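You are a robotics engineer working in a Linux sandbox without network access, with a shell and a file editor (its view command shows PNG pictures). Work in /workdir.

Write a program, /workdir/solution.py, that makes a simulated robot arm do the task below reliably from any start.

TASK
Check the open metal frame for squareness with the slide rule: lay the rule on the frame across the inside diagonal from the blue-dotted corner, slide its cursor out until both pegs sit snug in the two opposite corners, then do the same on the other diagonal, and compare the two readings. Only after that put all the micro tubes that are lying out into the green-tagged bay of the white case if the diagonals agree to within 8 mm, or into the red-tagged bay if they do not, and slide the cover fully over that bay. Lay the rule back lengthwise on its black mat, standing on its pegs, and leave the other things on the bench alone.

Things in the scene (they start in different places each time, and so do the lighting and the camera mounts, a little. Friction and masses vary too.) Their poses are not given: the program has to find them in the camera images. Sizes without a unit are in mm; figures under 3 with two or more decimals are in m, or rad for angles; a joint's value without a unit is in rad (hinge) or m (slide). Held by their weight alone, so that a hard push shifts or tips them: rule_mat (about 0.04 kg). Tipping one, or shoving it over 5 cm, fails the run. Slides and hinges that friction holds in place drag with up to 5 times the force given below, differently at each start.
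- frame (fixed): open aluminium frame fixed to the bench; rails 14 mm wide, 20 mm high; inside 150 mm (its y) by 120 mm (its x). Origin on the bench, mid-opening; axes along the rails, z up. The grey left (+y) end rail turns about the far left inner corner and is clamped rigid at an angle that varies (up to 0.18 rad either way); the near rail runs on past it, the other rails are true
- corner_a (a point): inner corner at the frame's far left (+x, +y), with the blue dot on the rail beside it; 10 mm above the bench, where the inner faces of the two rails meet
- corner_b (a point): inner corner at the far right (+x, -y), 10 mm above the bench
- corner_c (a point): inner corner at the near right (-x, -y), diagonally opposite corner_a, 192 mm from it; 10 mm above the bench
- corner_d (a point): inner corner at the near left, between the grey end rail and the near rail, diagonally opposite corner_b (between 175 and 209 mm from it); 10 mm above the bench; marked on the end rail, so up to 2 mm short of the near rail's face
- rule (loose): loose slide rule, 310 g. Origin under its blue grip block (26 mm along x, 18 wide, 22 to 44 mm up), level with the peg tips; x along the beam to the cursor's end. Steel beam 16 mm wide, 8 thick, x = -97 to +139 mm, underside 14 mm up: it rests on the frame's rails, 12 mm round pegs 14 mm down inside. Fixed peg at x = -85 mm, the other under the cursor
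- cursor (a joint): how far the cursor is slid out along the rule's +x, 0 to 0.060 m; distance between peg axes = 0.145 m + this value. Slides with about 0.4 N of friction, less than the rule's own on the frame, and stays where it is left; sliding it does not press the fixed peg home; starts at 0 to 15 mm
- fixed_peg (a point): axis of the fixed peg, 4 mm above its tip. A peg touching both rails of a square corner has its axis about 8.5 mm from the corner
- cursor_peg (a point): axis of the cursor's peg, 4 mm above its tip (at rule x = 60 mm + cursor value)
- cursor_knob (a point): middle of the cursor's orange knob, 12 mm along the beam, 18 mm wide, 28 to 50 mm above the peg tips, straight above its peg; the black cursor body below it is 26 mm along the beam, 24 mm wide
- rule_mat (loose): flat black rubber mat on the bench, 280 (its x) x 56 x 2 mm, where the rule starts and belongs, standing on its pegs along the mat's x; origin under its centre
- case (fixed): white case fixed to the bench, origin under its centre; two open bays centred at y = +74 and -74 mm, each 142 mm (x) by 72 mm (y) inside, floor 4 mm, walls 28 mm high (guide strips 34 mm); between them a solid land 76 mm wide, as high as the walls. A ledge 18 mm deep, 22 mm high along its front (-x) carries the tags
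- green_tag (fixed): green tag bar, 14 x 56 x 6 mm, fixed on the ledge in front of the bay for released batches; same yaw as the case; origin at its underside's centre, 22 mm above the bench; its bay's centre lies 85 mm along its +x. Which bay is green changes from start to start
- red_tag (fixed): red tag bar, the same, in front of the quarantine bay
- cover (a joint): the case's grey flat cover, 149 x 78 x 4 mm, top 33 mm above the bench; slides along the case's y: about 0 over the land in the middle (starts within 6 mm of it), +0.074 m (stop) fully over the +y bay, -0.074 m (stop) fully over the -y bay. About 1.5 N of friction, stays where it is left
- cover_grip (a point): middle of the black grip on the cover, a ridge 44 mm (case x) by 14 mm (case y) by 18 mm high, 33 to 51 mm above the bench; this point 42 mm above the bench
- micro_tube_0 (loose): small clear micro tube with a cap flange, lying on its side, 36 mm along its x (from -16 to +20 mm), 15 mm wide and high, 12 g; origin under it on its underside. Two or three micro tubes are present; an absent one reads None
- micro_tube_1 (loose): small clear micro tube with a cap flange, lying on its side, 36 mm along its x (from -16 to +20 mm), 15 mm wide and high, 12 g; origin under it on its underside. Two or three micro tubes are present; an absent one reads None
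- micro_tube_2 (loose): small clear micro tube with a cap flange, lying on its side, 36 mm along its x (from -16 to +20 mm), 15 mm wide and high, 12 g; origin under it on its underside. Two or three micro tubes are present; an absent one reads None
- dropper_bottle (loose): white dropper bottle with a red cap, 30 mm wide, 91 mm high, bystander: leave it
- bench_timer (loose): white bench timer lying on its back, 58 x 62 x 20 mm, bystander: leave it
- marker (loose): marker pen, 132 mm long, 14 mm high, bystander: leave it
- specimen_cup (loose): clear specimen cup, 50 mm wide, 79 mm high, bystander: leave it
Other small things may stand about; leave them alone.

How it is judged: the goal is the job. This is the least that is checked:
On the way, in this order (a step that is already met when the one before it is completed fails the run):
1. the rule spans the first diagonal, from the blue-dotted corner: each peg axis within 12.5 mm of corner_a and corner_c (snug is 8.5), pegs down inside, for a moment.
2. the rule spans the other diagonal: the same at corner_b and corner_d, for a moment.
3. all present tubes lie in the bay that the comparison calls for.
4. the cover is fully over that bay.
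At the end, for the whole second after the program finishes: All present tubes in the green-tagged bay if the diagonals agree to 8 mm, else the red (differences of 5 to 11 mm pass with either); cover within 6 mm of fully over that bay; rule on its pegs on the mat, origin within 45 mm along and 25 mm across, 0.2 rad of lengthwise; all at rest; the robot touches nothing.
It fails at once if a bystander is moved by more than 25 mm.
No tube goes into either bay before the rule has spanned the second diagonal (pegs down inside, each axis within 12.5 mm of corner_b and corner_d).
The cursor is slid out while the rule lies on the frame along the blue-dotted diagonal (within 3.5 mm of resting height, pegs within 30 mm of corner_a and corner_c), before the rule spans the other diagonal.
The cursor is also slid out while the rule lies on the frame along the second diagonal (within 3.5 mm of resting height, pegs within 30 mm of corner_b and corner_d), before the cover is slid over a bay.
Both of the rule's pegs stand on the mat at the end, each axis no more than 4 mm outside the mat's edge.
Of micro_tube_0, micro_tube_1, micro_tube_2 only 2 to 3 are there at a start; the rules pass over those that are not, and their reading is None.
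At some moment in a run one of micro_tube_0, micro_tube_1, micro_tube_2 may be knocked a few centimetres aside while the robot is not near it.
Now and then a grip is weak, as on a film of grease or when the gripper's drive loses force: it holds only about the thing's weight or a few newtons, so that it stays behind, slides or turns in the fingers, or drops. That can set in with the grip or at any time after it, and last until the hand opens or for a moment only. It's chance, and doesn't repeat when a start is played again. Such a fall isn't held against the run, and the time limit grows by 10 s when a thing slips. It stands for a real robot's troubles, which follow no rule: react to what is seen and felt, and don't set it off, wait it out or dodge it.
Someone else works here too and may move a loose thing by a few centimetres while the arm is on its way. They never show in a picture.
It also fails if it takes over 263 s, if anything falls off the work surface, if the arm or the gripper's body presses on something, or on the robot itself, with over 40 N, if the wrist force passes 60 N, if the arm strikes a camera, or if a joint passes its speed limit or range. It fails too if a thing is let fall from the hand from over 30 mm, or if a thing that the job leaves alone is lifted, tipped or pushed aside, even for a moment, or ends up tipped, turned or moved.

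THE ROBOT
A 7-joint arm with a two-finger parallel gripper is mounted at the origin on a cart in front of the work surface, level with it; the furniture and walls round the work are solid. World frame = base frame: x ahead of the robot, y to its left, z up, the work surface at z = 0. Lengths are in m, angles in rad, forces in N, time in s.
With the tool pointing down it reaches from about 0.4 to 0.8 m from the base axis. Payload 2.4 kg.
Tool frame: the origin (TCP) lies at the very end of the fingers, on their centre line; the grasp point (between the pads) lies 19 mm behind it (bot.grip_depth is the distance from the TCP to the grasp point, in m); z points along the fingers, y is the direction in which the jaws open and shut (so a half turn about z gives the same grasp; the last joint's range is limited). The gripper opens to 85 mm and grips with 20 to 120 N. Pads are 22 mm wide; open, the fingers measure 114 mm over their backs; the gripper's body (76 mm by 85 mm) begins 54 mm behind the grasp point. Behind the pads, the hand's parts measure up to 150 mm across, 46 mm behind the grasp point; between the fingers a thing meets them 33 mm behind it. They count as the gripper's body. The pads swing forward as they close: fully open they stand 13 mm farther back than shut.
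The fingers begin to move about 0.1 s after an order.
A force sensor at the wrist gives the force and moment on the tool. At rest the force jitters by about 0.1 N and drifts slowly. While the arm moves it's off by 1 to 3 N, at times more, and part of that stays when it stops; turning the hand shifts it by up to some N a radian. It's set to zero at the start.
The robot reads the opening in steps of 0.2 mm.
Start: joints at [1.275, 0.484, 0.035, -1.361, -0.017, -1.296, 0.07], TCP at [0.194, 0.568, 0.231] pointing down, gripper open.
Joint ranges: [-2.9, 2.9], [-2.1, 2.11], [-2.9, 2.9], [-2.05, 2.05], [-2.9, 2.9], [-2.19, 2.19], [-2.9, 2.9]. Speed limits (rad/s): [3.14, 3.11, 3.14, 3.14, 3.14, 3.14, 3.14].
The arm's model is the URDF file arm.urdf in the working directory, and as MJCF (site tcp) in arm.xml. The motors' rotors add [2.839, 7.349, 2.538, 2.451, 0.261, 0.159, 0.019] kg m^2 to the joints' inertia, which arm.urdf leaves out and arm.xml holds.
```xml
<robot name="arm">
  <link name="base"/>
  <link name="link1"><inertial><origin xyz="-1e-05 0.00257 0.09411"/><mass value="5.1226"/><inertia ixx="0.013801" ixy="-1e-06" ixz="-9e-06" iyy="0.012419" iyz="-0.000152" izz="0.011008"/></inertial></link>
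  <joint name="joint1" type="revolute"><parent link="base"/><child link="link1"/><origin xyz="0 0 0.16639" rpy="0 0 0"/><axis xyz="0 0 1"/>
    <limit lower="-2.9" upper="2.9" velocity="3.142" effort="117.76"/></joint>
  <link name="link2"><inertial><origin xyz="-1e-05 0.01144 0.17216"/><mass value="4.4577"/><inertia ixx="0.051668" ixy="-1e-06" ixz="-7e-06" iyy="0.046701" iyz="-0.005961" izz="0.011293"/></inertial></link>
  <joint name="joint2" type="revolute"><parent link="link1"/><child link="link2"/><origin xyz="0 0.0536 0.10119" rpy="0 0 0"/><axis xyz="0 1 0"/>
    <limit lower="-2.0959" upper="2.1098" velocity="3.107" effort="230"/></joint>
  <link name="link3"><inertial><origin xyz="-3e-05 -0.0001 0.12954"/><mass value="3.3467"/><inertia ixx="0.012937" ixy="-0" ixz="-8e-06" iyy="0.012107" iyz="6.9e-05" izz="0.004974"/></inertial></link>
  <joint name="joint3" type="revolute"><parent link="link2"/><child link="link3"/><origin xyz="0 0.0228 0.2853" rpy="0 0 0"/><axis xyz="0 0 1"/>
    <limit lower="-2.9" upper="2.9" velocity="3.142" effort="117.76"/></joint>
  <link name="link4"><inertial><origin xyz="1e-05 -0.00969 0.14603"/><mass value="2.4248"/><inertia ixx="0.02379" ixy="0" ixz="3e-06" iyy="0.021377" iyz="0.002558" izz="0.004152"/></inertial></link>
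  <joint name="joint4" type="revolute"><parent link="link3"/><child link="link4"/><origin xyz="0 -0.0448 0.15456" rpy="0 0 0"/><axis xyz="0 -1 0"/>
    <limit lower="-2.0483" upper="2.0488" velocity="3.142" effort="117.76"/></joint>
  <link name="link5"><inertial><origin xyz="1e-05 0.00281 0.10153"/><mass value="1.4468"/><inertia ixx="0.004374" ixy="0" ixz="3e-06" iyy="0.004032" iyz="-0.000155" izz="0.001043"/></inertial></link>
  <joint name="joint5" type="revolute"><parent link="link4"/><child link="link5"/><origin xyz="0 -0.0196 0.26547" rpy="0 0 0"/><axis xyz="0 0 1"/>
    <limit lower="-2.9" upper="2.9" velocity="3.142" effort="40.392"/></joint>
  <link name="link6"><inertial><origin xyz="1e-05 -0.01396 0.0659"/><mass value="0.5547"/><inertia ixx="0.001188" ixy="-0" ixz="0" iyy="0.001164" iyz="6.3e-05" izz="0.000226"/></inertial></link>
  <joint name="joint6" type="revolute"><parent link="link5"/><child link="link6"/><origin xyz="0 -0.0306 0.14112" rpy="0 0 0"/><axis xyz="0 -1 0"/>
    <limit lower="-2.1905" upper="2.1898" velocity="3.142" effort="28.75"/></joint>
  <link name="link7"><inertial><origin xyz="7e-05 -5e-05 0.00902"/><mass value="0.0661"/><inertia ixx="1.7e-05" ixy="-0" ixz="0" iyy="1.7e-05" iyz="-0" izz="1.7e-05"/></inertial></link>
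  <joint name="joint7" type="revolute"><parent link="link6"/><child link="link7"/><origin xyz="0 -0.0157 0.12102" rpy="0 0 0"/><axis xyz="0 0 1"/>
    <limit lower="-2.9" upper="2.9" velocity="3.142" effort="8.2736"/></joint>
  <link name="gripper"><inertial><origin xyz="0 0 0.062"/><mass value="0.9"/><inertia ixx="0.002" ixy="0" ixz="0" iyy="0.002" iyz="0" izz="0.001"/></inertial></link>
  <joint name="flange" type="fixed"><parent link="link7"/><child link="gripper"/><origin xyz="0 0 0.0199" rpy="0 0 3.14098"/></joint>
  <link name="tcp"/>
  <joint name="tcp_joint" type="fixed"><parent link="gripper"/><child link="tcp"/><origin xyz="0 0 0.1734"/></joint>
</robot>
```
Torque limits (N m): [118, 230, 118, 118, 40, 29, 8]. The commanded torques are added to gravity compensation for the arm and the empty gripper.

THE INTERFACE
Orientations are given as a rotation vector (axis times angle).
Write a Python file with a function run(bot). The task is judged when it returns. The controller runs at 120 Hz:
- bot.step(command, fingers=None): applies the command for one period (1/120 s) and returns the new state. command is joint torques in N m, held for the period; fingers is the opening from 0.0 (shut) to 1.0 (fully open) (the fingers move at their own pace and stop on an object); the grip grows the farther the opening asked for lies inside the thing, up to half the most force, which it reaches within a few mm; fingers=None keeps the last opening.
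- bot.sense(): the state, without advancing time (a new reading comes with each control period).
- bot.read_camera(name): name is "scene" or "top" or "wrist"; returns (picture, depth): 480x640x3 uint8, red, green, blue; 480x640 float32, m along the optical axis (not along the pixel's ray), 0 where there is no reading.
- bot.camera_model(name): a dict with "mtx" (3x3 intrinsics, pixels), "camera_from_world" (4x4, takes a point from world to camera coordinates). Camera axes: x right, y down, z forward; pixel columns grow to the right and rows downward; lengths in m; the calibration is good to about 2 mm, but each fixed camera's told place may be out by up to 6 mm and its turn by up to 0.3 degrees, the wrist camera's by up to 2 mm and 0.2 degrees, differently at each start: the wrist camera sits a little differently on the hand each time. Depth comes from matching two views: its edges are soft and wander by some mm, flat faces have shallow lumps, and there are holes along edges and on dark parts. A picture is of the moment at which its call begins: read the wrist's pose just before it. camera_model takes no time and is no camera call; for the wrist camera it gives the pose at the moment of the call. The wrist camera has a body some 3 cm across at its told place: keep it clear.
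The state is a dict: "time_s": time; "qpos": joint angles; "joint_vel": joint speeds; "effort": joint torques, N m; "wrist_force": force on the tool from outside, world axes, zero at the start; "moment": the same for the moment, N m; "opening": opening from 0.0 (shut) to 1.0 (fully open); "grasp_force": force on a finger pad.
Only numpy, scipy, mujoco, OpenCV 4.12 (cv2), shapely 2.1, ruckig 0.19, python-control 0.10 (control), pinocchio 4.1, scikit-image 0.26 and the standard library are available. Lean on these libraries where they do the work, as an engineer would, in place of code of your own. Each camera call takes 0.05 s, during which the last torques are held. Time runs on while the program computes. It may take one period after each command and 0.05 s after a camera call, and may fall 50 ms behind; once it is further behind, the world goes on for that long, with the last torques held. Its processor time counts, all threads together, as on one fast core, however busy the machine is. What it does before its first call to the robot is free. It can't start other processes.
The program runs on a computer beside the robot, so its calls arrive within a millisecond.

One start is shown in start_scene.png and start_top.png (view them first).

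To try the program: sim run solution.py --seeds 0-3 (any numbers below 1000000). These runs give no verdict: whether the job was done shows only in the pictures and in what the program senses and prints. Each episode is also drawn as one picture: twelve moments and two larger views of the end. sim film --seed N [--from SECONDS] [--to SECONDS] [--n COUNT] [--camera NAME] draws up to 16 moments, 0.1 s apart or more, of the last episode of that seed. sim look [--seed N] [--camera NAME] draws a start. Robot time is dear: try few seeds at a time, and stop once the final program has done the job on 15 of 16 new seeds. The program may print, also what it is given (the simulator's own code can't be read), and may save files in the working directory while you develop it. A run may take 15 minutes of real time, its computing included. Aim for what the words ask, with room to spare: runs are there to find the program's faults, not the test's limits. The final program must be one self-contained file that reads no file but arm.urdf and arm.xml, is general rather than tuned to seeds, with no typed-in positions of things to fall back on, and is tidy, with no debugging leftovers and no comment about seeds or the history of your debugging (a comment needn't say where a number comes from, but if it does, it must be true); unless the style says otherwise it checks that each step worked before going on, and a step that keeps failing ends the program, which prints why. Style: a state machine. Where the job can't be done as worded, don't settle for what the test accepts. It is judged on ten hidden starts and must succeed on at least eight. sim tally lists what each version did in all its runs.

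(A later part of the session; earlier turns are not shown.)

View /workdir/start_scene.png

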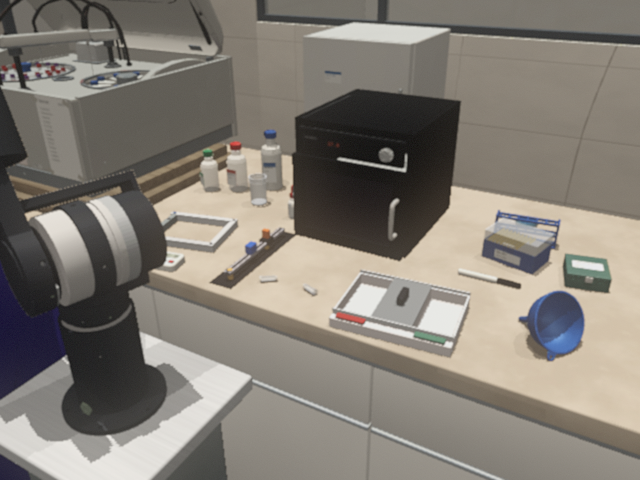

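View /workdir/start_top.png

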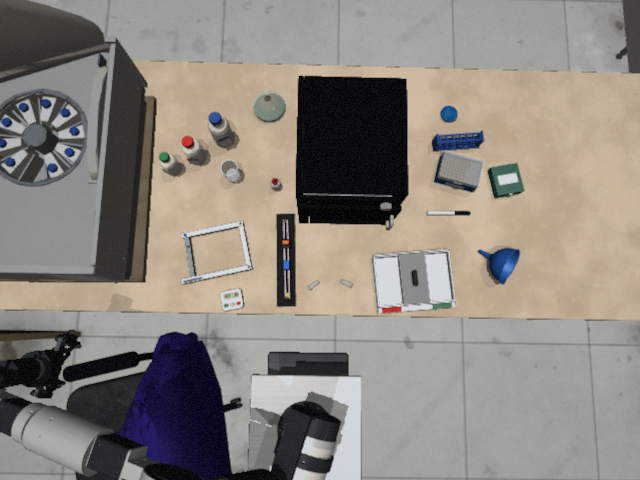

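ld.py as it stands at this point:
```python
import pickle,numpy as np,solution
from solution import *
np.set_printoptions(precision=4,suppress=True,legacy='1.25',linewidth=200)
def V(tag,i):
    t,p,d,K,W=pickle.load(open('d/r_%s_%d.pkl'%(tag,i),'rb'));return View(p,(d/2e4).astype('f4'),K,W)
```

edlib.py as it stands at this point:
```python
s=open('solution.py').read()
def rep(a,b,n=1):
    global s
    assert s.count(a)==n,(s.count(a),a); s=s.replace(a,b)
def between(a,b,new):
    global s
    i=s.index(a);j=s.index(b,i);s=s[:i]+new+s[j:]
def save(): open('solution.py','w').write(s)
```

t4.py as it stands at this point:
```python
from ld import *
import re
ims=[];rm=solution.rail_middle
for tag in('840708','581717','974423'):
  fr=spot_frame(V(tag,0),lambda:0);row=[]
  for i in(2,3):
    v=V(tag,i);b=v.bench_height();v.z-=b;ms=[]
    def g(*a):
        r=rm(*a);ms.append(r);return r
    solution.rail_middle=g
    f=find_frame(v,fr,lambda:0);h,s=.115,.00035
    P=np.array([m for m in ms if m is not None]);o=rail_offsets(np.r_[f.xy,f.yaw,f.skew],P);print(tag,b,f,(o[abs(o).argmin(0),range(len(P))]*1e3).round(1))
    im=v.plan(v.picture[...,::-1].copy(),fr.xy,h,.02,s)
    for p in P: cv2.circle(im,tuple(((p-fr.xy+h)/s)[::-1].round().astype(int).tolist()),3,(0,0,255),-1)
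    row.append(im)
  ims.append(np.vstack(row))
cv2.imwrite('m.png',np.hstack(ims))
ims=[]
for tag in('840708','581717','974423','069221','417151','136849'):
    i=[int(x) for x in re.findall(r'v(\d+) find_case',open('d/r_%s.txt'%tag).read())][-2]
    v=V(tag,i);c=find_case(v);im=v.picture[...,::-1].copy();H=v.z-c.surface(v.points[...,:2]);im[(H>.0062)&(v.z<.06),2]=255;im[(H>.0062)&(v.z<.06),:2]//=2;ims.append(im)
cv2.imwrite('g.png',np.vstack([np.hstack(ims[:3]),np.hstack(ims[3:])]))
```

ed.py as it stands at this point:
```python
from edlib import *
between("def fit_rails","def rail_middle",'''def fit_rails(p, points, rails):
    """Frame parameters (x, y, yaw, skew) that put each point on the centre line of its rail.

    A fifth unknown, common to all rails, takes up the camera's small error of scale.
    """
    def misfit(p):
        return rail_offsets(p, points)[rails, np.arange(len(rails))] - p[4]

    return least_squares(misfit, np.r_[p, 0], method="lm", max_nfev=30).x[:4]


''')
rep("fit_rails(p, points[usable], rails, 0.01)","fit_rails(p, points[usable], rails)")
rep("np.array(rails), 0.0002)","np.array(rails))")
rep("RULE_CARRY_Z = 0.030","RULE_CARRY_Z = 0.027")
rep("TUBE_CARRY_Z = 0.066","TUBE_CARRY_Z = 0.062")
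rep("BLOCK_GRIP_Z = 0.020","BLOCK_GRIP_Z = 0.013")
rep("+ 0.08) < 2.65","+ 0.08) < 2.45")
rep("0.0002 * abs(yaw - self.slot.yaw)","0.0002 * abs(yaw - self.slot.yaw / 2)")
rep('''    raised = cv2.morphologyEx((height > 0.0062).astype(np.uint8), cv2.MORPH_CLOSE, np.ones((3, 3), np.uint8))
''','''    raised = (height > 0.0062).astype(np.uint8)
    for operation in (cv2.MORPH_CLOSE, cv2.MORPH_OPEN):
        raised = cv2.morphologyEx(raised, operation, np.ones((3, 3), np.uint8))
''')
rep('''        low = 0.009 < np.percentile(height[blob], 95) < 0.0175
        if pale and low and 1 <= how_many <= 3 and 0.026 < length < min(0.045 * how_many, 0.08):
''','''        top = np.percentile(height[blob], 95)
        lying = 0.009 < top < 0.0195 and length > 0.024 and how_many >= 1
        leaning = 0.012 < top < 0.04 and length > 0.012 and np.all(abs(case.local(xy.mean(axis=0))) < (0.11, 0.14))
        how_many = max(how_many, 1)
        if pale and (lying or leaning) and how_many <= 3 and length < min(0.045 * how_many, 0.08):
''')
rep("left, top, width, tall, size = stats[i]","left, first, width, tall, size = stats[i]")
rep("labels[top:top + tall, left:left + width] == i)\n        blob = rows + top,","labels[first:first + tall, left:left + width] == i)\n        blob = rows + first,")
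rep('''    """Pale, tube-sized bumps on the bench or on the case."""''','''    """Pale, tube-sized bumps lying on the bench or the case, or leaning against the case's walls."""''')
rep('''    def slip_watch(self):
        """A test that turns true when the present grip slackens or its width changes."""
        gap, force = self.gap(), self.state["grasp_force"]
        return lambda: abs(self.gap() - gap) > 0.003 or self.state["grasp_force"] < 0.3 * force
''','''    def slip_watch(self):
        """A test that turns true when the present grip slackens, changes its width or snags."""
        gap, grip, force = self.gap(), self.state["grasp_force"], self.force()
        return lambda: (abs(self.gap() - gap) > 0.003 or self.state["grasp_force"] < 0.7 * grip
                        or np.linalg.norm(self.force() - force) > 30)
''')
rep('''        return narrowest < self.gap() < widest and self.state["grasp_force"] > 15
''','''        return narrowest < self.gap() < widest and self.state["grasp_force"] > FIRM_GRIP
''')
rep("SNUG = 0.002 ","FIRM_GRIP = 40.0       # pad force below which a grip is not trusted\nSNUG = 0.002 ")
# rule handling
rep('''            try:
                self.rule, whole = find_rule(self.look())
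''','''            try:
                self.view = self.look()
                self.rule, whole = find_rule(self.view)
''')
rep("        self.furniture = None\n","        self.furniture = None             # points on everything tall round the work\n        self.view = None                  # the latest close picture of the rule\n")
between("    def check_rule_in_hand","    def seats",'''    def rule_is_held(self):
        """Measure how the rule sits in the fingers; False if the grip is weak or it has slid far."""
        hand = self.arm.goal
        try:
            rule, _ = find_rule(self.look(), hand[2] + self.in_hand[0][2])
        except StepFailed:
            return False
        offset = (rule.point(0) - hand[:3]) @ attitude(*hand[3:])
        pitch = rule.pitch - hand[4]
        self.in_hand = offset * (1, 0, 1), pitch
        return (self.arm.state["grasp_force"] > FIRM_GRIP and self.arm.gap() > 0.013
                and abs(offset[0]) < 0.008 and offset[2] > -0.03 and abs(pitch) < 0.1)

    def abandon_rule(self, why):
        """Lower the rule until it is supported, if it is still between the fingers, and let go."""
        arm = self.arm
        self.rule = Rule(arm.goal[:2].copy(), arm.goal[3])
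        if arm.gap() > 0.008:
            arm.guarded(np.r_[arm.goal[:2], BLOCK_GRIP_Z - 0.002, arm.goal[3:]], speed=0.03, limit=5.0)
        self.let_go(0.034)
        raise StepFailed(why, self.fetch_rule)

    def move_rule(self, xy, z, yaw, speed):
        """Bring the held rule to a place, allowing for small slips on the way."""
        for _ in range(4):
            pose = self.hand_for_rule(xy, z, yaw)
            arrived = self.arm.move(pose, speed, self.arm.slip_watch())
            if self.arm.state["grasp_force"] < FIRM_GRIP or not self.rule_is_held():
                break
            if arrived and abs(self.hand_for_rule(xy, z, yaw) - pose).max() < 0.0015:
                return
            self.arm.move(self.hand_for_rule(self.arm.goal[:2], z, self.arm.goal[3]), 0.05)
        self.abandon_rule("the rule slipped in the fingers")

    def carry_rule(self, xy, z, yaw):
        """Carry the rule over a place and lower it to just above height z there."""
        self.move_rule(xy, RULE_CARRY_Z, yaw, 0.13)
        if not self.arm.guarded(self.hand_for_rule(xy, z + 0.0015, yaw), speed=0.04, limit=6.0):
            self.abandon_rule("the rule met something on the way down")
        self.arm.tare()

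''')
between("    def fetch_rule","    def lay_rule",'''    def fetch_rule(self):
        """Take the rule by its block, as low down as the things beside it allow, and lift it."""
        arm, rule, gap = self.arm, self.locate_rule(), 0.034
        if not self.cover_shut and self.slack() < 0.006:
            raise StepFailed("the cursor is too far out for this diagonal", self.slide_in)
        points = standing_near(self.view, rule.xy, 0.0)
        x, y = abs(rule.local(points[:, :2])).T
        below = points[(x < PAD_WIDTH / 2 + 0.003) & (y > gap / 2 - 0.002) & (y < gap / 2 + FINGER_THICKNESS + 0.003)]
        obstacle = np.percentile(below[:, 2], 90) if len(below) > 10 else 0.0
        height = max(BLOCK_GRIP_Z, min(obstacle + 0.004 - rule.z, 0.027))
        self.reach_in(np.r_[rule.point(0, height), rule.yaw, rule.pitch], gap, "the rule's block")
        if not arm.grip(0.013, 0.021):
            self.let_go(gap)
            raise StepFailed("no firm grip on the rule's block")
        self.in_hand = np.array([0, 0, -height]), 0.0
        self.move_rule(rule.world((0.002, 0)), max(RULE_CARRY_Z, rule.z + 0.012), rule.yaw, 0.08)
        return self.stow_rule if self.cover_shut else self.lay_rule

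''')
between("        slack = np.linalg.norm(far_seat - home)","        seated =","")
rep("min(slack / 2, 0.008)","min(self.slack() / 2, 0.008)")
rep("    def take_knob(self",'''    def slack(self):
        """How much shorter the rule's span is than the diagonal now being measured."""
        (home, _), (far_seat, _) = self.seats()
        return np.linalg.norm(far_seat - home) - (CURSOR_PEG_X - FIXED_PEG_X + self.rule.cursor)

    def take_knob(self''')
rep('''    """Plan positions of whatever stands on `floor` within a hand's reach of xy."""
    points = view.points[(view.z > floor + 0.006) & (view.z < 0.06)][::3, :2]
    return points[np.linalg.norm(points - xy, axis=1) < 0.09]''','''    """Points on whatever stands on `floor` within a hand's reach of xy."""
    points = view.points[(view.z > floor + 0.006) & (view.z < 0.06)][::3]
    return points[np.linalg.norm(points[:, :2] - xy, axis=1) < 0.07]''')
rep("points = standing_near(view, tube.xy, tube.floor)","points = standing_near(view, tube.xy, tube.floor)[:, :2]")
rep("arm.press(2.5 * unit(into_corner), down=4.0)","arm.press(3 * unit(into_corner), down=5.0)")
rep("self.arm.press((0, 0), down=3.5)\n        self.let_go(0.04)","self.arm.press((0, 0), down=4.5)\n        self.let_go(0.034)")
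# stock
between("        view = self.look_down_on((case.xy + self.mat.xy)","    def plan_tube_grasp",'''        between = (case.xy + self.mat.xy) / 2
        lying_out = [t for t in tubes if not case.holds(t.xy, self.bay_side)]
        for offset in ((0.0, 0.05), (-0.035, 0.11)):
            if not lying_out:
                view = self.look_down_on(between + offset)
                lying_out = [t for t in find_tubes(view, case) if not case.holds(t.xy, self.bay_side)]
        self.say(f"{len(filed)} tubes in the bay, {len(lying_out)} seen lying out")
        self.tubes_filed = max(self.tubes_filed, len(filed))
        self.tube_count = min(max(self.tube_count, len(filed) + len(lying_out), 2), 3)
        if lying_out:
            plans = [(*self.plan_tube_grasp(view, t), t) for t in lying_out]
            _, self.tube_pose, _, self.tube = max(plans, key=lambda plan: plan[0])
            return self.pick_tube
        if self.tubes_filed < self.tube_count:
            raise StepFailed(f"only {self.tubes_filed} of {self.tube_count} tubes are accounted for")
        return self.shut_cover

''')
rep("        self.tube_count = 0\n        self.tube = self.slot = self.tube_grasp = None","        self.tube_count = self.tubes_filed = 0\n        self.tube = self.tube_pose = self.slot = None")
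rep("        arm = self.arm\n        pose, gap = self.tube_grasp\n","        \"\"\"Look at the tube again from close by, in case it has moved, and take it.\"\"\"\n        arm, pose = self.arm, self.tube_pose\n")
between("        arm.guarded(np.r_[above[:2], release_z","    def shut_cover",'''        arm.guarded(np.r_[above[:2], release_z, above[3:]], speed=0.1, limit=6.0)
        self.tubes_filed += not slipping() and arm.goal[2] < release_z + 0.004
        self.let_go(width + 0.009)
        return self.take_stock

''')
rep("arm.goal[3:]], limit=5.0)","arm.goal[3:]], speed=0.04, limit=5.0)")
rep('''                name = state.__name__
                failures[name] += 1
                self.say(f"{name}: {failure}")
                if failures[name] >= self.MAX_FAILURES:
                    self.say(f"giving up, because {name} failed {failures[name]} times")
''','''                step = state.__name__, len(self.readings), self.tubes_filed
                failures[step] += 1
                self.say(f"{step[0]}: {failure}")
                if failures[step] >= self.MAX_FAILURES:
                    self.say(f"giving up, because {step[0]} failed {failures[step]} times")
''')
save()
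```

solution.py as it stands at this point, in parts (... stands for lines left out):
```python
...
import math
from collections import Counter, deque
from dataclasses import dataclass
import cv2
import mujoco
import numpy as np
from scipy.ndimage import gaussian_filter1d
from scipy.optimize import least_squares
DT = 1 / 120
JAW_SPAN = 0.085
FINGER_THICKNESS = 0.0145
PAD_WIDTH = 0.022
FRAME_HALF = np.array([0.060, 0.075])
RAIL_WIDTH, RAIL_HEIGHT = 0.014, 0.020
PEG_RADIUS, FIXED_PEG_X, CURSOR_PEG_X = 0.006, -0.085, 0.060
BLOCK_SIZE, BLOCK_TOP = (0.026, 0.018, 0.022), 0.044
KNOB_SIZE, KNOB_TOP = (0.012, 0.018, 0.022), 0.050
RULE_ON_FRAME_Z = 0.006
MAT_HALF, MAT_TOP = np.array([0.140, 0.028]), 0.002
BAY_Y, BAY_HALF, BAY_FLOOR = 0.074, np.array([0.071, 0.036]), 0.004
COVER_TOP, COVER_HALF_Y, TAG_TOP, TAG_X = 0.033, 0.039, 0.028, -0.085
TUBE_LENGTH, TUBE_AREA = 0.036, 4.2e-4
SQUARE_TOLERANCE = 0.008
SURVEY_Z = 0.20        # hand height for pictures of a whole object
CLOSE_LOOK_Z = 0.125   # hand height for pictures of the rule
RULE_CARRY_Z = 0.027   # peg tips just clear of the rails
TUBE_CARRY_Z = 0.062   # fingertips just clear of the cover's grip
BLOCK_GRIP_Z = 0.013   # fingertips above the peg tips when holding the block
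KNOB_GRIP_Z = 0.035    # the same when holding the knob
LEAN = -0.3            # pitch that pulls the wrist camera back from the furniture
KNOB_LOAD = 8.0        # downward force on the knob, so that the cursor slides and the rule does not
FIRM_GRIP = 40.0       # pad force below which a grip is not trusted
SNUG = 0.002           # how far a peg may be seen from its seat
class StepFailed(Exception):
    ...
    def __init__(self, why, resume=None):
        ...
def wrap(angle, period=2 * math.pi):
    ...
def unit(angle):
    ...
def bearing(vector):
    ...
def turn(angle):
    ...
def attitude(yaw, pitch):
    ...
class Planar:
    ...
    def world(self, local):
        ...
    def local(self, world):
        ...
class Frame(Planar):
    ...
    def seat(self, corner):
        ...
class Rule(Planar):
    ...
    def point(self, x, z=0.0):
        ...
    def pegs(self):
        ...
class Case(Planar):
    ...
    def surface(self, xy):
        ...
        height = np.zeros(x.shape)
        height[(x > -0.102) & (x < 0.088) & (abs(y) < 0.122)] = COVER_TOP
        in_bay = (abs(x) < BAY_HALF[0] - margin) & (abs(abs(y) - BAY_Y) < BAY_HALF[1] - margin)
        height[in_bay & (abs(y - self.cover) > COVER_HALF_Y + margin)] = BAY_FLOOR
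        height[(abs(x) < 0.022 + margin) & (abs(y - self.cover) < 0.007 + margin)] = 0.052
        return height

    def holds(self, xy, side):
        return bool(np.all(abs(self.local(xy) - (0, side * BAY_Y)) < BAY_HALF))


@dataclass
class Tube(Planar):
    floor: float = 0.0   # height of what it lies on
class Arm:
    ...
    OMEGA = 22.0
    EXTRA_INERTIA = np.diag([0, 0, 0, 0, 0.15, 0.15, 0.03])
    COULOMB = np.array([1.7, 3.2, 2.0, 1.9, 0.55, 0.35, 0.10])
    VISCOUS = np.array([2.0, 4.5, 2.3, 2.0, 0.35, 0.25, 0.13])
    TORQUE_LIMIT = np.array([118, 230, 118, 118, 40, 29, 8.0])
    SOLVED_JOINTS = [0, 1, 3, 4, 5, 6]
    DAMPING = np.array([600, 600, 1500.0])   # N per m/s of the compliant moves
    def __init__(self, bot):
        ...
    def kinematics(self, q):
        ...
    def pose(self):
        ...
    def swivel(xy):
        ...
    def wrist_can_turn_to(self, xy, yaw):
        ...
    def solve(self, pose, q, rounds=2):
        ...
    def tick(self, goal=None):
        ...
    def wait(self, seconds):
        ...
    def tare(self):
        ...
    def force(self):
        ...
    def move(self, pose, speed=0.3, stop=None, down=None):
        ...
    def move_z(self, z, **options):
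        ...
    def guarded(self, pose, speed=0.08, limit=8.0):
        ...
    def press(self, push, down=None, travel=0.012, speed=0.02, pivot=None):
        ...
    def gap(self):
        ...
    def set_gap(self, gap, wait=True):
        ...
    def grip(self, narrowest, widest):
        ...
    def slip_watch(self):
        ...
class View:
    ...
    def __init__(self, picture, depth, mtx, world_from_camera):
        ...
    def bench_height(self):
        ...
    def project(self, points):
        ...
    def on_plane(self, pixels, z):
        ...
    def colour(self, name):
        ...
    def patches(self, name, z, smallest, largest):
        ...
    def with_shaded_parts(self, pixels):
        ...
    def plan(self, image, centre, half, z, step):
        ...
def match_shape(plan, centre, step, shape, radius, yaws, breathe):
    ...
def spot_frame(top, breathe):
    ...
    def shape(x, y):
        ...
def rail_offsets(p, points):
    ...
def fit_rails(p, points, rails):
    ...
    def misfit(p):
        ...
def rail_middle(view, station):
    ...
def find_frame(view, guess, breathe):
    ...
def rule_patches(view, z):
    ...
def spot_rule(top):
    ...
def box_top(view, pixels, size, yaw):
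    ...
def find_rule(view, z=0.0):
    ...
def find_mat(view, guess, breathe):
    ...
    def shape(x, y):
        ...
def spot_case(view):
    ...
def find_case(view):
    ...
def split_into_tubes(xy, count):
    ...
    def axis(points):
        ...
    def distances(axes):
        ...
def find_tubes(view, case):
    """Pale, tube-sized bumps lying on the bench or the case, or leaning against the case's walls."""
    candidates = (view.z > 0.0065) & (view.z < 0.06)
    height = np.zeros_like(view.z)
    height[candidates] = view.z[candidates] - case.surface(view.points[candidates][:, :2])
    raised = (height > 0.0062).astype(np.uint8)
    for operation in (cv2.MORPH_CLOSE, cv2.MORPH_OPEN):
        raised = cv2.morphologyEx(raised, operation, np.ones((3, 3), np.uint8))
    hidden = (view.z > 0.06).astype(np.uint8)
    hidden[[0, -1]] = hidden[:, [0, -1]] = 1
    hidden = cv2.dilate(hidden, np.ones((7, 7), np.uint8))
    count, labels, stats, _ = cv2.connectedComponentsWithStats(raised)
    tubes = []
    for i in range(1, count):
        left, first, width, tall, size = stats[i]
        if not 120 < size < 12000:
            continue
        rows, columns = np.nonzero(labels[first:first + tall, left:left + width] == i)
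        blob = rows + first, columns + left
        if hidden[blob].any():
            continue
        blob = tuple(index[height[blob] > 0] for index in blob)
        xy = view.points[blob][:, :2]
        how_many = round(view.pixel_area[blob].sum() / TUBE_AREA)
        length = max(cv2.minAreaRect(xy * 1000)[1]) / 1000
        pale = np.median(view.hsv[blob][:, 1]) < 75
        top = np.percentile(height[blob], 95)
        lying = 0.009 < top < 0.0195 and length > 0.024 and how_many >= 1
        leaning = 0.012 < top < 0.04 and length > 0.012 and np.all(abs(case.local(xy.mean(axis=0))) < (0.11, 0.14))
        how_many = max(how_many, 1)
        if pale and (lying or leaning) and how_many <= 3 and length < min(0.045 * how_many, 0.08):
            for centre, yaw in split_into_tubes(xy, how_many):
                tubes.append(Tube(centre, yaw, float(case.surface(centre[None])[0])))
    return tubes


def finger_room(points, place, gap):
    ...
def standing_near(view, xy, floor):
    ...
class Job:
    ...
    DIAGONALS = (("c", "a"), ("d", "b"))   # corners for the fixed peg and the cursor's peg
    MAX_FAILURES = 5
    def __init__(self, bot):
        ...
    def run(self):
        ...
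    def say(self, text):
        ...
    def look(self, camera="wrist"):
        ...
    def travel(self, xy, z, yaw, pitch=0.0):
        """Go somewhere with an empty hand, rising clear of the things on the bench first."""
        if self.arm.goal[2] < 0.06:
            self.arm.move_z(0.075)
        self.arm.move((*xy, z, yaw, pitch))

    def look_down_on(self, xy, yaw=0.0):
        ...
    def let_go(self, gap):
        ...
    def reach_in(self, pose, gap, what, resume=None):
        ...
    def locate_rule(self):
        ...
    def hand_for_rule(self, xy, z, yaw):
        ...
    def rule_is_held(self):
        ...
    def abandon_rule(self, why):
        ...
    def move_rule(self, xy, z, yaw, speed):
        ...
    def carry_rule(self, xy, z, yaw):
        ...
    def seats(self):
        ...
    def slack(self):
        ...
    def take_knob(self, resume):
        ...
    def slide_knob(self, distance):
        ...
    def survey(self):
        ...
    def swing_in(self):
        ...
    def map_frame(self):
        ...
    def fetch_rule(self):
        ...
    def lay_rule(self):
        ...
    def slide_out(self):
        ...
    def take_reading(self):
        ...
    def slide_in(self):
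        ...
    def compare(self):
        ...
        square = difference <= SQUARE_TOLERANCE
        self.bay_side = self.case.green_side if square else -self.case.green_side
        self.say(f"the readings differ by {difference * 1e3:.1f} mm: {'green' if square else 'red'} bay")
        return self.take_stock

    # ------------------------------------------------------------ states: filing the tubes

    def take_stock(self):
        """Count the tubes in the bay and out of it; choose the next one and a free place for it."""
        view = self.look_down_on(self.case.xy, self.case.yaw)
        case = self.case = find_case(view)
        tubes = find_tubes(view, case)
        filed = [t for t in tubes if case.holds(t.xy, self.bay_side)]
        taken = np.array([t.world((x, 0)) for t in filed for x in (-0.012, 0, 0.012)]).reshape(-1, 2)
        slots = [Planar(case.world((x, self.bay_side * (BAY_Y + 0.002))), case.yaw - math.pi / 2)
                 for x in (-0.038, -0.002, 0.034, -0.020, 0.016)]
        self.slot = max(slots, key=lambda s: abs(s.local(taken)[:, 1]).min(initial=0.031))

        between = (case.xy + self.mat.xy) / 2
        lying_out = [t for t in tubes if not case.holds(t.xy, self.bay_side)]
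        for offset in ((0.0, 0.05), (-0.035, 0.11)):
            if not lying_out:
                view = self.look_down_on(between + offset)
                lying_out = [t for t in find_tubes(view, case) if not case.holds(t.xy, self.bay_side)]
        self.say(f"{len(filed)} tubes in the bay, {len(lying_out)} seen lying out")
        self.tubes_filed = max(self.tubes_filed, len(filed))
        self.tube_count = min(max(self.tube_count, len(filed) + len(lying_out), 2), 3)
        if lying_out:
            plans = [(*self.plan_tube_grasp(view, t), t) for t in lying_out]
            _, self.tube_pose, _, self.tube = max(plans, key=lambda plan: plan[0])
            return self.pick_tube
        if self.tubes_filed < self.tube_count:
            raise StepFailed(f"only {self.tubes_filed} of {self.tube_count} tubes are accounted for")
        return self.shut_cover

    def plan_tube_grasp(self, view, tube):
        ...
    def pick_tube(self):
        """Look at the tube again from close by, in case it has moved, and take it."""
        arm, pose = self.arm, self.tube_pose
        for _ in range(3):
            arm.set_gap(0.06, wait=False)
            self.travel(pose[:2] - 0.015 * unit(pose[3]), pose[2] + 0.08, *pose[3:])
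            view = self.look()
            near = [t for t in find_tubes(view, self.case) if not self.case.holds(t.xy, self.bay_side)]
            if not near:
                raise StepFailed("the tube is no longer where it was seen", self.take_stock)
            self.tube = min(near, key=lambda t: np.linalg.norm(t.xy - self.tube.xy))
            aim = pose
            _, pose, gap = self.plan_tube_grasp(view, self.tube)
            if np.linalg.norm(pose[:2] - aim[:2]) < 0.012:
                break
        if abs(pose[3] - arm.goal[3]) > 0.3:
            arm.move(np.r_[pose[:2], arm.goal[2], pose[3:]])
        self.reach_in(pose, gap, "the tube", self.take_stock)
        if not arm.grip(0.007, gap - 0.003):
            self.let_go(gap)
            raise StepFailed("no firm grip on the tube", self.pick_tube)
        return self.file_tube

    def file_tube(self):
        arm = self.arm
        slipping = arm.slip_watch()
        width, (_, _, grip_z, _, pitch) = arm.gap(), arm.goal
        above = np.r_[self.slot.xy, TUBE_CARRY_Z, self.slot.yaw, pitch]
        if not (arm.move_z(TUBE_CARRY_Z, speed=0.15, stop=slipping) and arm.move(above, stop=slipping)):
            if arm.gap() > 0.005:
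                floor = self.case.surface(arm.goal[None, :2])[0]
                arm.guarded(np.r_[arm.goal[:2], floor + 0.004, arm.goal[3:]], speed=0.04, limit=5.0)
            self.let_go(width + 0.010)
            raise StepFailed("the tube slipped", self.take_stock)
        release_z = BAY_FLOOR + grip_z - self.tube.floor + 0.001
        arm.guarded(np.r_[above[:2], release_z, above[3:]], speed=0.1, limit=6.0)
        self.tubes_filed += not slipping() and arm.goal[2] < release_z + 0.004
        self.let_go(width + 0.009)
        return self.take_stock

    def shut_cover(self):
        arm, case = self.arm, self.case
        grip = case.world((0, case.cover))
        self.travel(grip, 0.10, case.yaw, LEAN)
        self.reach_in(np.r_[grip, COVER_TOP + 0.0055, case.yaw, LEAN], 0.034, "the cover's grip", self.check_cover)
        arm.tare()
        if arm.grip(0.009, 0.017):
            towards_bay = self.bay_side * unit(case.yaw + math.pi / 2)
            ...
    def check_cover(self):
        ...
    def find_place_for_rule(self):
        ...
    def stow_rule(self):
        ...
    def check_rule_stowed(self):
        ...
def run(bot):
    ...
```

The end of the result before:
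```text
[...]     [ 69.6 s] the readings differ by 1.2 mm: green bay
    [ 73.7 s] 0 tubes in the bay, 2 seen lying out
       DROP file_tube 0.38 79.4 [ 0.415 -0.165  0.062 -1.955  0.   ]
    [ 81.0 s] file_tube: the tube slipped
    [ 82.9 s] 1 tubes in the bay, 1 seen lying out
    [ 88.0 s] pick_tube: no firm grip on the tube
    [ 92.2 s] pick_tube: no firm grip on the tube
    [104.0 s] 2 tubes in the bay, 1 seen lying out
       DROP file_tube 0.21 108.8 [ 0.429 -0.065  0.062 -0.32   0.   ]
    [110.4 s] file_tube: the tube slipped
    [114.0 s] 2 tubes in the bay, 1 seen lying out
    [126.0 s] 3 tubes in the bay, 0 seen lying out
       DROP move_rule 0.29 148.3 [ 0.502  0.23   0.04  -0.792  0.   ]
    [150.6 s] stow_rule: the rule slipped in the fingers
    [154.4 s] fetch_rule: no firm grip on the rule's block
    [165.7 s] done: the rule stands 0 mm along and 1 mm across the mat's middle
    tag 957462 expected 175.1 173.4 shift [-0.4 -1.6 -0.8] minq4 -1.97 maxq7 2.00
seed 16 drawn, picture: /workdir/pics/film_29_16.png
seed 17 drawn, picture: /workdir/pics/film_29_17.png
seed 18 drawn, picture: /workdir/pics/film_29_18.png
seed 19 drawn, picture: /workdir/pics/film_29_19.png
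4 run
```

```bash
cd /workdir; grep -E "find_tubes|SAY.*tube" d/r_892242.txt | head -14 | cut -c1-260; grep -E "find_tubes|SAY.*tube" d/r_729915.txt | cut -c1-260;  cat > t5.py <<'E'
from ld import *
import re,sys
ims=[]
for a in sys.argv[1:]:
    tag,k=a.split(':')
    i=[int(x) for x in re.findall(r'v(\d+) find_case',open('d/r_%s.txt'%tag).read())][int(k)]
    v=V(tag,i);c=find_case(v);im=v.picture[...,::-1].copy();H=v.z-c.surface(v.points[...,:2]);m=((H>.0062)&(v.z<.06)).astype('u1')
    cv2.drawContours(im,cv2.findContours(cv2.morphologyEx(m,cv2.MORPH_OPEN,np.ones((3,3))),1,1)[0],-1,(0,0,255))
    for t in find_tubes(v,c): cv2.line(im,*[tuple(v.project(np.r_[t.world((x,0)),t.floor+.01]).astype(int).tolist()) for x in(-.018,.018)],(0,255,0))
    ims.append(cv2.resize(im[:340,60:560],None,fx=1.3,fy=1.3))
while len(ims)%3: ims.append(ims[0]*0)
cv2.imwrite('m.png',np.vstack([np.hstack(ims[i:i+3]) for i in range(0,len(ims),3)]))
E
python t5.py 892242:1 892242:2 729915:1 729915:2 799733:1 957462:1
```

View /workdir/m.png

```text
74.7 v22 find_tubes [Tube(xy=array([ 0.3707, -0.1103]), yaw=1.9572, floor=0.0)]
SAY 0 tubes in the bay, 1 seen lying out
76.8 v23 find_tubes [Tube(xy=array([ 0.3705, -0.111 ]), yaw=1.9915, floor=0.0)]
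SAY file_tube: the tube slipped
83.8 v24 find_tubes []
85.7 v25 find_tubes [Tube(xy=array([ 0.4189, -0.0113]), yaw=-2.6751, floor=0.0)]
SAY 0 tubes in the bay, 1 seen lying out
86.9 v26 find_tubes [Tube(xy=array([ 0.4186, -0.0103]), yaw=-2.6985, floor=0.0)]
96.7 v27 find_tubes [Tube(xy=array([ 0.4019, -0.4054]), yaw=1.4620, floor=0.004)]
98.5 v28 find_tubes []
99.4 v29 find_tubes []
SAY 1 tubes in the bay, 0 seen lying out
SAY take_stock: only 1 of 2 tubes are accounted for
101.6 v30 find_tubes [Tube(xy=array([ 0.4019, -0.4059]), yaw=1.4378, floor=0.004)]
79.5 v24 find_tubes [Tube(xy=array([ 0.443 , -0.1145]), yaw=2.0900, floor=0.0)]
SAY 0 tubes in the bay, 1 seen lying out
81.6 v25 find_tubes [Tube(xy=array([ 0.4435, -0.115 ]), yaw=2.1012, floor=0.0)]
SAY file_tube: the tube slipped
89.2 v26 find_tubes []
91.1 v27 find_tubes [Tube(xy=array([ 0.4746, -0.0538]), yaw=1.3954, floor=0.0), Tube(xy=array([ 0.4219, -0.0161]), yaw=-2.5587, floor=0.0)]
SAY 0 tubes in the bay, 2 seen lying out
93.3 v28 find_tubes [Tube(xy=array([ 0.474 , -0.0541]), yaw=1.4013, floor=0.0)]
102.4 v29 find_tubes [Tube(xy=array([ 0.4103, -0.405 ]), yaw=1.7267, floor=0.004), Tube(xy=array([ 0.4277, -0.4013]), yaw=1.5962, floor=0.004)]
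104.3 v30 find_tubes [Tube(xy=array([ 0.4219, -0.0157]), yaw=-2.5477, floor=0.0)]
SAY 2 tubes in the bay, 1 seen lying out
105.5 v31 find_tubes [Tube(xy=array([ 0.422, -0.015]), yaw=-2.5270, floor=0.0)]
SAY file_tube: the tube slipped
112.5 v32 find_tubes [Tube(xy=array([ 0.4554, -0.2594]), yaw=1.7854, floor=0.004), Tube(xy=array([ 0.4105, -0.4056]), yaw=1.8125, floor=0.004), Tube(xy=array([ 0.4279, -0.4004]), yaw=1.5941, floor=0.004)]
SAY 2 tubes in the bay, 1 seen lying out
114.4 v33 find_tubes [Tube(xy=array([ 0.455 , -0.2598]), yaw=1.7817, floor=0.004)]
122.5 v34 find_tubes [Tube(xy=array([ 0.4797, -0.396 ]), yaw=1.7677, floor=0.004), Tube(xy=array([ 0.4104, -0.4048]), yaw=1.7491, floor=0.004), Tube(xy=array([ 0.4281, -0.401 ]), yaw=1.6012, floor=0.004)]
124.4 v35 find_tubes []
125.3 v36 find_tubes []
SAY 3 tubes in the bay, 0 seen lying out
```

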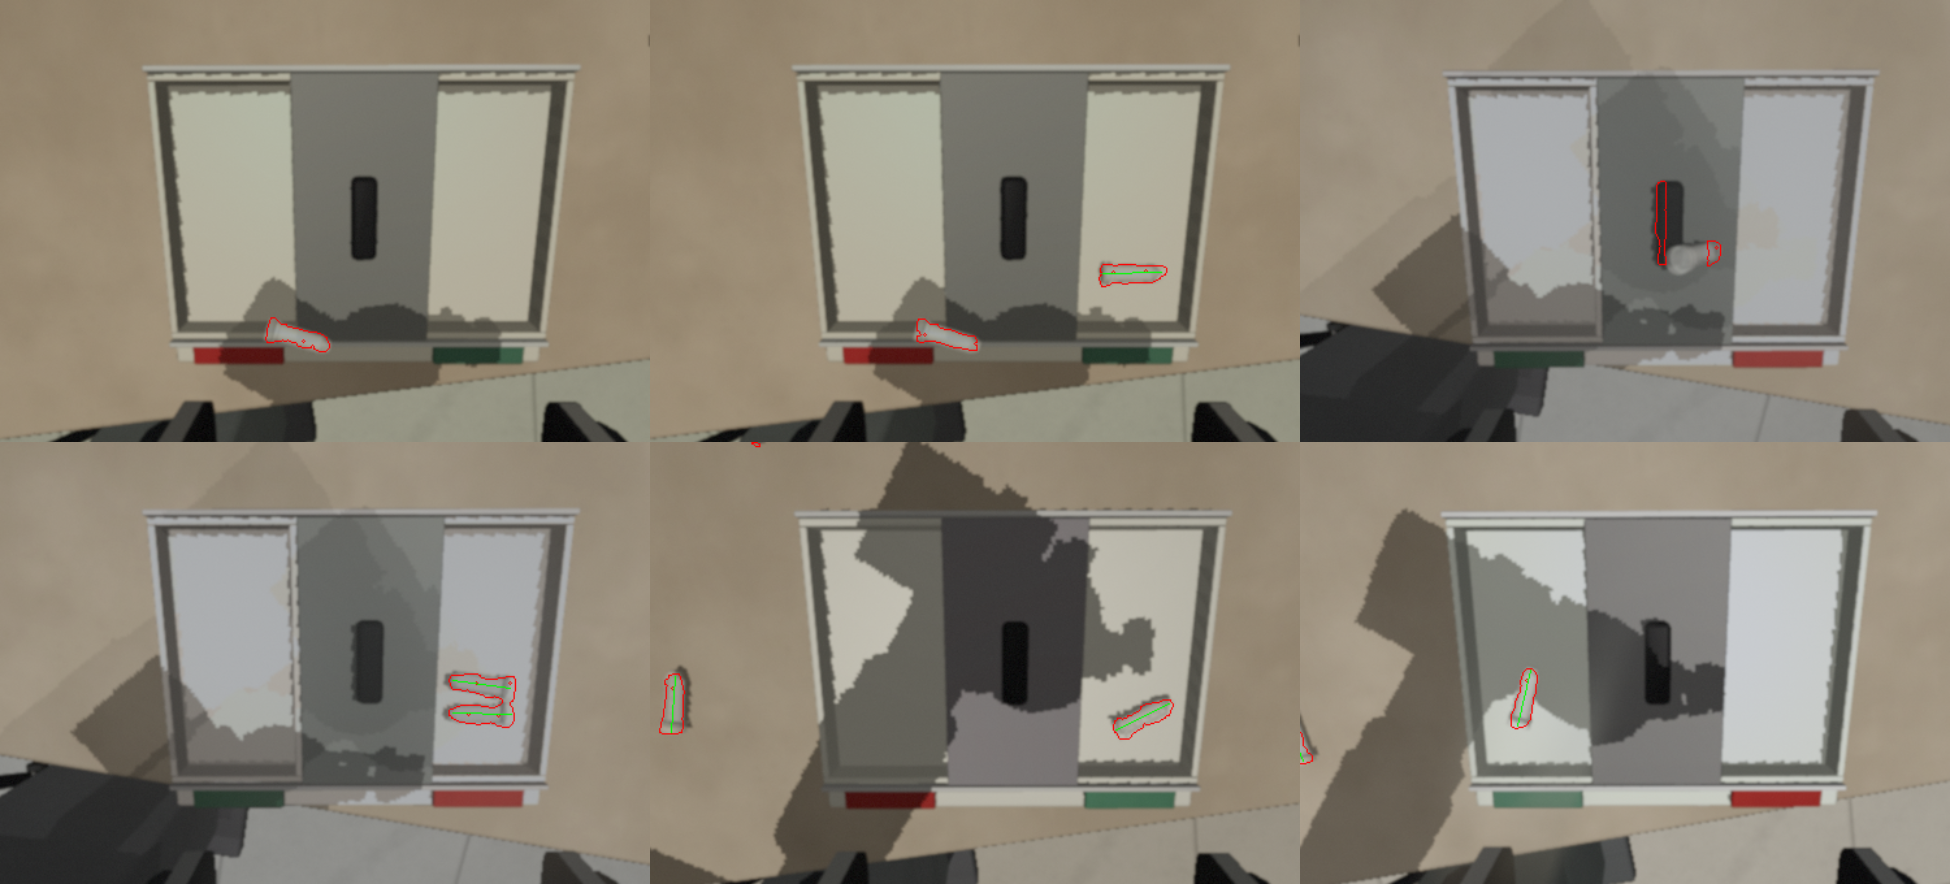

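```bash
cd /workdir; cat > ed.py <<'E'
from edlib import *
rep("candidates = (view.z > 0.0065) & (view.z < 0.06)","candidates = (view.z > 0.0065) & (view.z < 0.072)")
rep("hidden = (view.z > 0.06)","hidden = (view.z > 0.072)")
rep("leaning = 0.012 < top < 0.04 and","leaning = top > 0.009 and")
rep('''            for centre, yaw in split_into_tubes(xy, how_many):
                tubes.append(Tube(centre, yaw, float(case.surface(centre[None])[0])))
''','''            underside = float(np.median(view.z[blob])) - 0.0115
            floor = min((0.0, BAY_FLOOR, COVER_TOP), key=lambda z: abs(z - underside))
            for centre, yaw in split_into_tubes(xy, how_many):
                level = float(case.surface(centre[None])[0])
                tubes.append(Tube(centre, yaw, level if abs(level - underside) < 0.0035 else max(underside, 0.0)))
'''.replace("            floor = min((0.0, BAY_FLOOR, COVER_TOP), key=lambda z: abs(z - underside))\n",""))
rep("or leaning against the case's walls","or propped on the case's edges")
rep("leaning","propped",2)
rep('''    def holds(self, xy, side):
        return bool(np.all(abs(self.local(xy) - (0, side * BAY_Y)) < BAY_HALF))''','''    def holds(self, tube, side):
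        return tube.floor < 0.022 and bool(np.all(abs(self.local(tube.xy) - (0, side * BAY_Y)) < BAY_HALF))''')
between("    def take_stock","    def plan_tube_grasp",'''    def map_case(self):
        """Measure the case, and count the tubes so that a lost one will be missed."""
        self.case = find_case(self.look_down_on(self.case.xy, self.case.yaw))
        view, lying_out = self.search_bench()
        self.tube_count = min(max(len(lying_out), 2), 3)
        self.say(f"{len(lying_out)} tubes are lying out")
        return self.choose_tube(view, lying_out, []) if lying_out else self.take_stock

    def take_stock(self):
        """See which tubes are in the bay and whether any is still out of it."""
        case_view = view = self.look_down_on(self.case.xy, self.case.yaw)
        filed, lying_out = self.sort_tubes(view)
        if not lying_out:
            view, lying_out = self.search_bench()
        self.tubes_filed = max(self.tubes_filed, len(filed))
        self.say(f"{len(filed)} of {self.tube_count} tubes seen in the bay")
        if lying_out:
            return self.choose_tube(view, lying_out, filed)
        if self.tubes_filed < self.tube_count:
            raise StepFailed("a tube is missing")
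        self.case = find_case(case_view)
        return self.shut_cover

    def sort_tubes(self, view):
        """The tubes in a picture: those in the right bay, and the others."""
        tubes = find_tubes(view, self.case)
        return [[t for t in tubes if self.case.holds(t, self.bay_side) == inside] for inside in (True, False)]

    def search_bench(self):
        """Look for tubes between the case and the mat, then along the bench's edge: (view, tubes)."""
        for offset in ((0.0, 0.05), (-0.035, 0.11)):
            view = self.look_down_on((self.case.xy + self.mat.xy) / 2 + offset)
            _, lying_out = self.sort_tubes(view)
            if lying_out:
                break
        return view, lying_out

    def choose_tube(self, view, lying_out, filed):
        """Choose a free place in the bay, and the tube that is easiest to take."""
        taken = np.array([t.world((x, 0)) for t in filed for x in (-0.012, 0, 0.012)]).reshape(-1, 2)
        slots = [Planar(self.case.world((x, self.bay_side * (BAY_Y + 0.002))), self.case.yaw - math.pi / 2)
                 for x in (-0.038, -0.002, 0.034, -0.020, 0.016)]
        self.slot = max(slots, key=lambda s: abs(s.local(taken)[:, 1]).min(initial=0.031))
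        plans = [(*self.plan_tube_grasp(view, t), t) for t in lying_out]
        _, self.tube_pose, _, self.tube = max(plans, key=lambda plan: plan[0])
        return self.pick_tube

''')
rep('''bay")
        return self.take_stock''','''bay")
        return self.map_case''')
rep("near = [t for t in find_tubes(view, self.case) if not self.case.holds(t.xy, self.bay_side)]","_, near = self.sort_tubes(view)")
between("    def file_tube","    def shut_cover",'''    def file_tube(self):
        """Lift the tube, carry it over its place in the bay, and set it down there."""
        arm = self.arm
        width, (_, _, grip_z, _, pitch) = arm.gap(), arm.goal
        if not arm.move_z(TUBE_CARRY_Z + 0.4 * self.tube.floor, speed=0.15, stop=arm.slip_watch()):
            if arm.gap() > 0.005:
                arm.guarded(np.r_[arm.goal[:2], grip_z + 0.001, arm.goal[3:]], speed=0.04, limit=5.0)
            self.let_go(width + 0.010)
            raise StepFailed("the tube slipped as it was lifted", self.take_stock)
        above = np.r_[self.slot.xy, TUBE_CARRY_Z, self.slot.yaw, pitch]
        if not arm.move(above, stop=lambda: arm.gap() < 0.005):
            self.let_go(width + 0.010)
            raise StepFailed("the tube dropped on the way", self.take_stock)
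        release_z = BAY_FLOOR + grip_z - self.tube.floor + 0.001
        arm.guarded(np.r_[above[:2], release_z, above[3:]], speed=0.07, limit=6.0)
        self.tubes_filed += int(arm.gap() > 0.005 and arm.goal[2] < release_z + 0.004)
        self.let_go(width + 0.009)
        return self.take_stock

''')
rep("if self.arm.goal[2] < 0.06:\n            self.arm.move_z(0.075)","if self.arm.goal[2] < 0.07:\n            self.arm.move_z(0.075)")
save()
E
python ed.py; cat > t6.py <<'E'
from ld import *
import re,glob
for tag in ['892242','729915','799733','957462']:
    txt=open('d/r_%s.txt'%tag).read()
    idx=[int(x) for x in re.findall(r'v(\d+) find_tubes',txt)]
    c=find_case(V(tag,idx[0]))
    for i in idx: print(tag,i,[(t.xy.round(3).tolist(),round(t.floor,4)) for t in find_tubes(V(tag,i),c)])
E
python t6.py; grep -B16 "diagonal 2" d/r_957462.txt; tail -1 d/r_957462.txt; grep find_frame d/r_957462.txt
```

```text
892242 22 [([0.371, -0.11], 0.0)]
892242 23 [([0.371, -0.111], 0.0)]
892242 24 [([0.387, -0.29], 0.033)]
892242 25 [([0.419, -0.011], 0.0), ([0.385, -0.29], 0.033)]
892242 26 [([0.419, -0.01], 0.0)]
892242 27 [([0.402, -0.405], 0.004), ([0.387, -0.289], 0.033)]
892242 28 [([0.386, -0.291], 0.033)]
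892242 29 []
892242 30 [([0.402, -0.406], 0.004), ([0.387, -0.289], 0.033)]
892242 31 [([0.385, -0.291], 0.033)]
892242 32 []
892242 33 [([0.402, -0.405], 0.004), ([0.387, -0.29], 0.033)]
892242 34 [([0.385, -0.291], 0.033)]
892242 35 []
892242 36 [([0.402, -0.405], 0.004), ([0.387, -0.29], 0.033)]
892242 37 [([0.386, -0.291], 0.033)]
892242 38 []
892242 39 [([0.402, -0.405], 0.004), ([0.387, -0.29], 0.033)]
892242 40 [([0.385, -0.291], 0.033)]
892242 41 []
729915 24 [([0.443, -0.115], 0.0)]
729915 25 [([0.443, -0.115], 0.0)]
729915 26 []
729915 27 [([0.475, -0.054], 0.0), ([0.422, -0.016], 0.0)]
729915 28 [([0.474, -0.054], 0.0)]
729915 29 [([0.41, -0.405], 0.004), ([0.428, -0.4], 0.004)]
729915 30 [([0.422, -0.016], 0.0)]
729915 31 [([0.422, -0.015], 0.0)]
729915 32 [([0.455, -0.259], 0.004), ([0.41, -0.405], 0.004), ([0.428, -0.401], 0.004)]
729915 33 [([0.455, -0.26], 0.004)]
729915 34 [([0.48, -0.396], 0.004), ([0.41, -0.404], 0.004), ([0.428, -0.401], 0.004)]
729915 35 []
729915 36 []
799733 22 [([0.454, -0.105], 0.0), ([0.442, -0.079], 0.0)]
799733 23 [([0.455, -0.105], 0.0), ([0.444, -0.079], 0.0)]
799733 24 [([0.453, -0.105], 0.0), ([0.403, -0.392], 0.004)]
799733 25 [([0.455, -0.105], 0.0)]
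799733 26 [([0.474, -0.397], 0.004), ([0.402, -0.391], 0.004)]
799733 27 [([0.424, -0.016], 0.0)]
799733 28 [([0.424, -0.017], 0.0)]
799733 29 [([0.474, -0.397], 0.004), ([0.403, -0.391], 0.004), ([0.417, -0.173], 0.0)]
799733 30 [([0.418, -0.174], 0.0)]
799733 31 [([0.476, -0.397], 0.004), ([0.436, -0.39], 0.004), ([0.398, -0.391], 0.004)]
799733 32 []
799733 33 []
957462 21 [([0.436, -0.082], 0.0), ([0.413, -0.123], 0.0)]
957462 22 [([0.412, -0.123], 0.0), ([0.436, -0.081], 0.0)]
957462 23 [([0.432, -0.232], 0.004), ([0.436, -0.082], 0.0)]
957462 24 [([0.435, -0.08], 0.0), ([0.418, -0.019], 0.0)]
957462 25 [([0.435, -0.08], 0.0), ([0.418, -0.019], 0.0)]
957462 26 [([0.435, -0.08], 0.0), ([0.418, -0.019], 0.0)]
957462 27 [([0.491, -0.247], 0.004), ([0.432, -0.232], 0.004)]
957462 28 [([0.49, -0.247], 0.004), ([0.432, -0.23], 0.004), ([0.418, -0.019], 0.0)]
957462 29 [([0.418, -0.018], 0.0)]
957462 30 [([0.49, -0.248], 0.004), ([0.432, -0.232], 0.004)]
957462 31 [([0.49, -0.247], 0.004), ([0.446, -0.117], 0.0), ([0.433, -0.231], 0.004)]
957462 32 [([0.445, -0.116], 0.0)]
957462 33 [([0.494, -0.248], 0.004), ([0.475, -0.246], 0.004), ([0.432, -0.232], 0.004)]
957462 34 [([0.493, -0.247], 0.004), ([0.474, -0.244], 0.004), ([0.432, -0.23], 0.004)]
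957462 35 []
SAY diagonal 1: 175.0 mm between the pegs, which are 0.3 and 0.4 mm from their seats
35.7 v12 find_rule (Rule(xy=array([0.5089, 0.2946]), yaw=0.6844, z=0.0054, pitch=0.0, cursor=0.0299), True)
   press 38.4+0.4 True pose [ 0.5785  0.3515  0.0408  0.6843 -0.3017] F [ 0.4 -0.4  7.2]
42.8 v13 find_rule (Rule(xy=array([0.5083, 0.2952]), yaw=0.6878, z=0.0054, pitch=0.0, cursor=0.0011), True)
43.3 v14 find_rule (Rule(xy=array([0.5082, 0.2952]), yaw=0.6888, z=0.0054, pitch=0.0, cursor=0.0011), True)
46.3 v15 find_rule (Rule(xy=array([0.5088, 0.2966]), yaw=0.6949, z=0.0261, pitch=0.0, cursor=0.0009), True)
   inhand True (array([-0.0006,  0.    , -0.0139]), 0.0) goal [0.5098 0.2964 0.04   0.6888 0.    ]
48.5 v16 find_rule (Rule(xy=array([0.5141, 0.2892]), yaw=-1.1177, z=0.0275, pitch=0.0, cursor=0.0010), True)
   inhand True (array([-0.0002,  0.    , -0.0133]), 0.0) goal [ 0.5138  0.2889  0.0409 -1.1215  0.    ]
   press 49.9+1.2 True pose [ 0.5095  0.2976  0.0207 -1.1267 -0.    ] F [ 4.1 -6.3  1.4]
   press 51.1+1.2 True pose [ 0.5101  0.2977  0.0188 -1.1202 -0.0001] F [ 1.4 -2.9  5.1]
54.2 v17 find_rule (Rule(xy=array([0.5102, 0.2978]), yaw=-1.1227, z=0.0054, pitch=0.0, cursor=0.0009), True)
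   press 56.9+0.2 True pose [ 0.5368  0.2427  0.0408 -1.1221 -0.3007] F [-0.3  0.2  7.6]
   press 59.1+0.6 True pose [ 0.5487  0.2175  0.0408 -1.1224 -0.2993] F [-4.2  5.6  7.9]
   press 59.7+0.5 True pose [ 0.5486  0.2177  0.0409 -1.1227 -0.2989] F [-0.9  1.6  2.4]
62.1 v18 find_rule (Rule(xy=array([0.5103, 0.2976]), yaw=-1.1265, z=0.0053, pitch=0.0, cursor=0.0287), True)
SAY diagonal 2: 173.8 mm between the pegs, which are 1.2 and 0.4 mm from their seats
shift [-0.0004 -0.0016 -0.0008] frame Frame(xy=array([0.5111, 0.2963]), yaw=-0.2229, skew=-0.0200)3.8 v2 find_frame Frame(xy=array([0.5101, 0.2976]), yaw=-0.2222, skew=-0.0241)
6.0 v3 find_frame Frame(xy=array([0.5126, 0.297 ]), yaw=-0.2235, skew=-0.0159)
```

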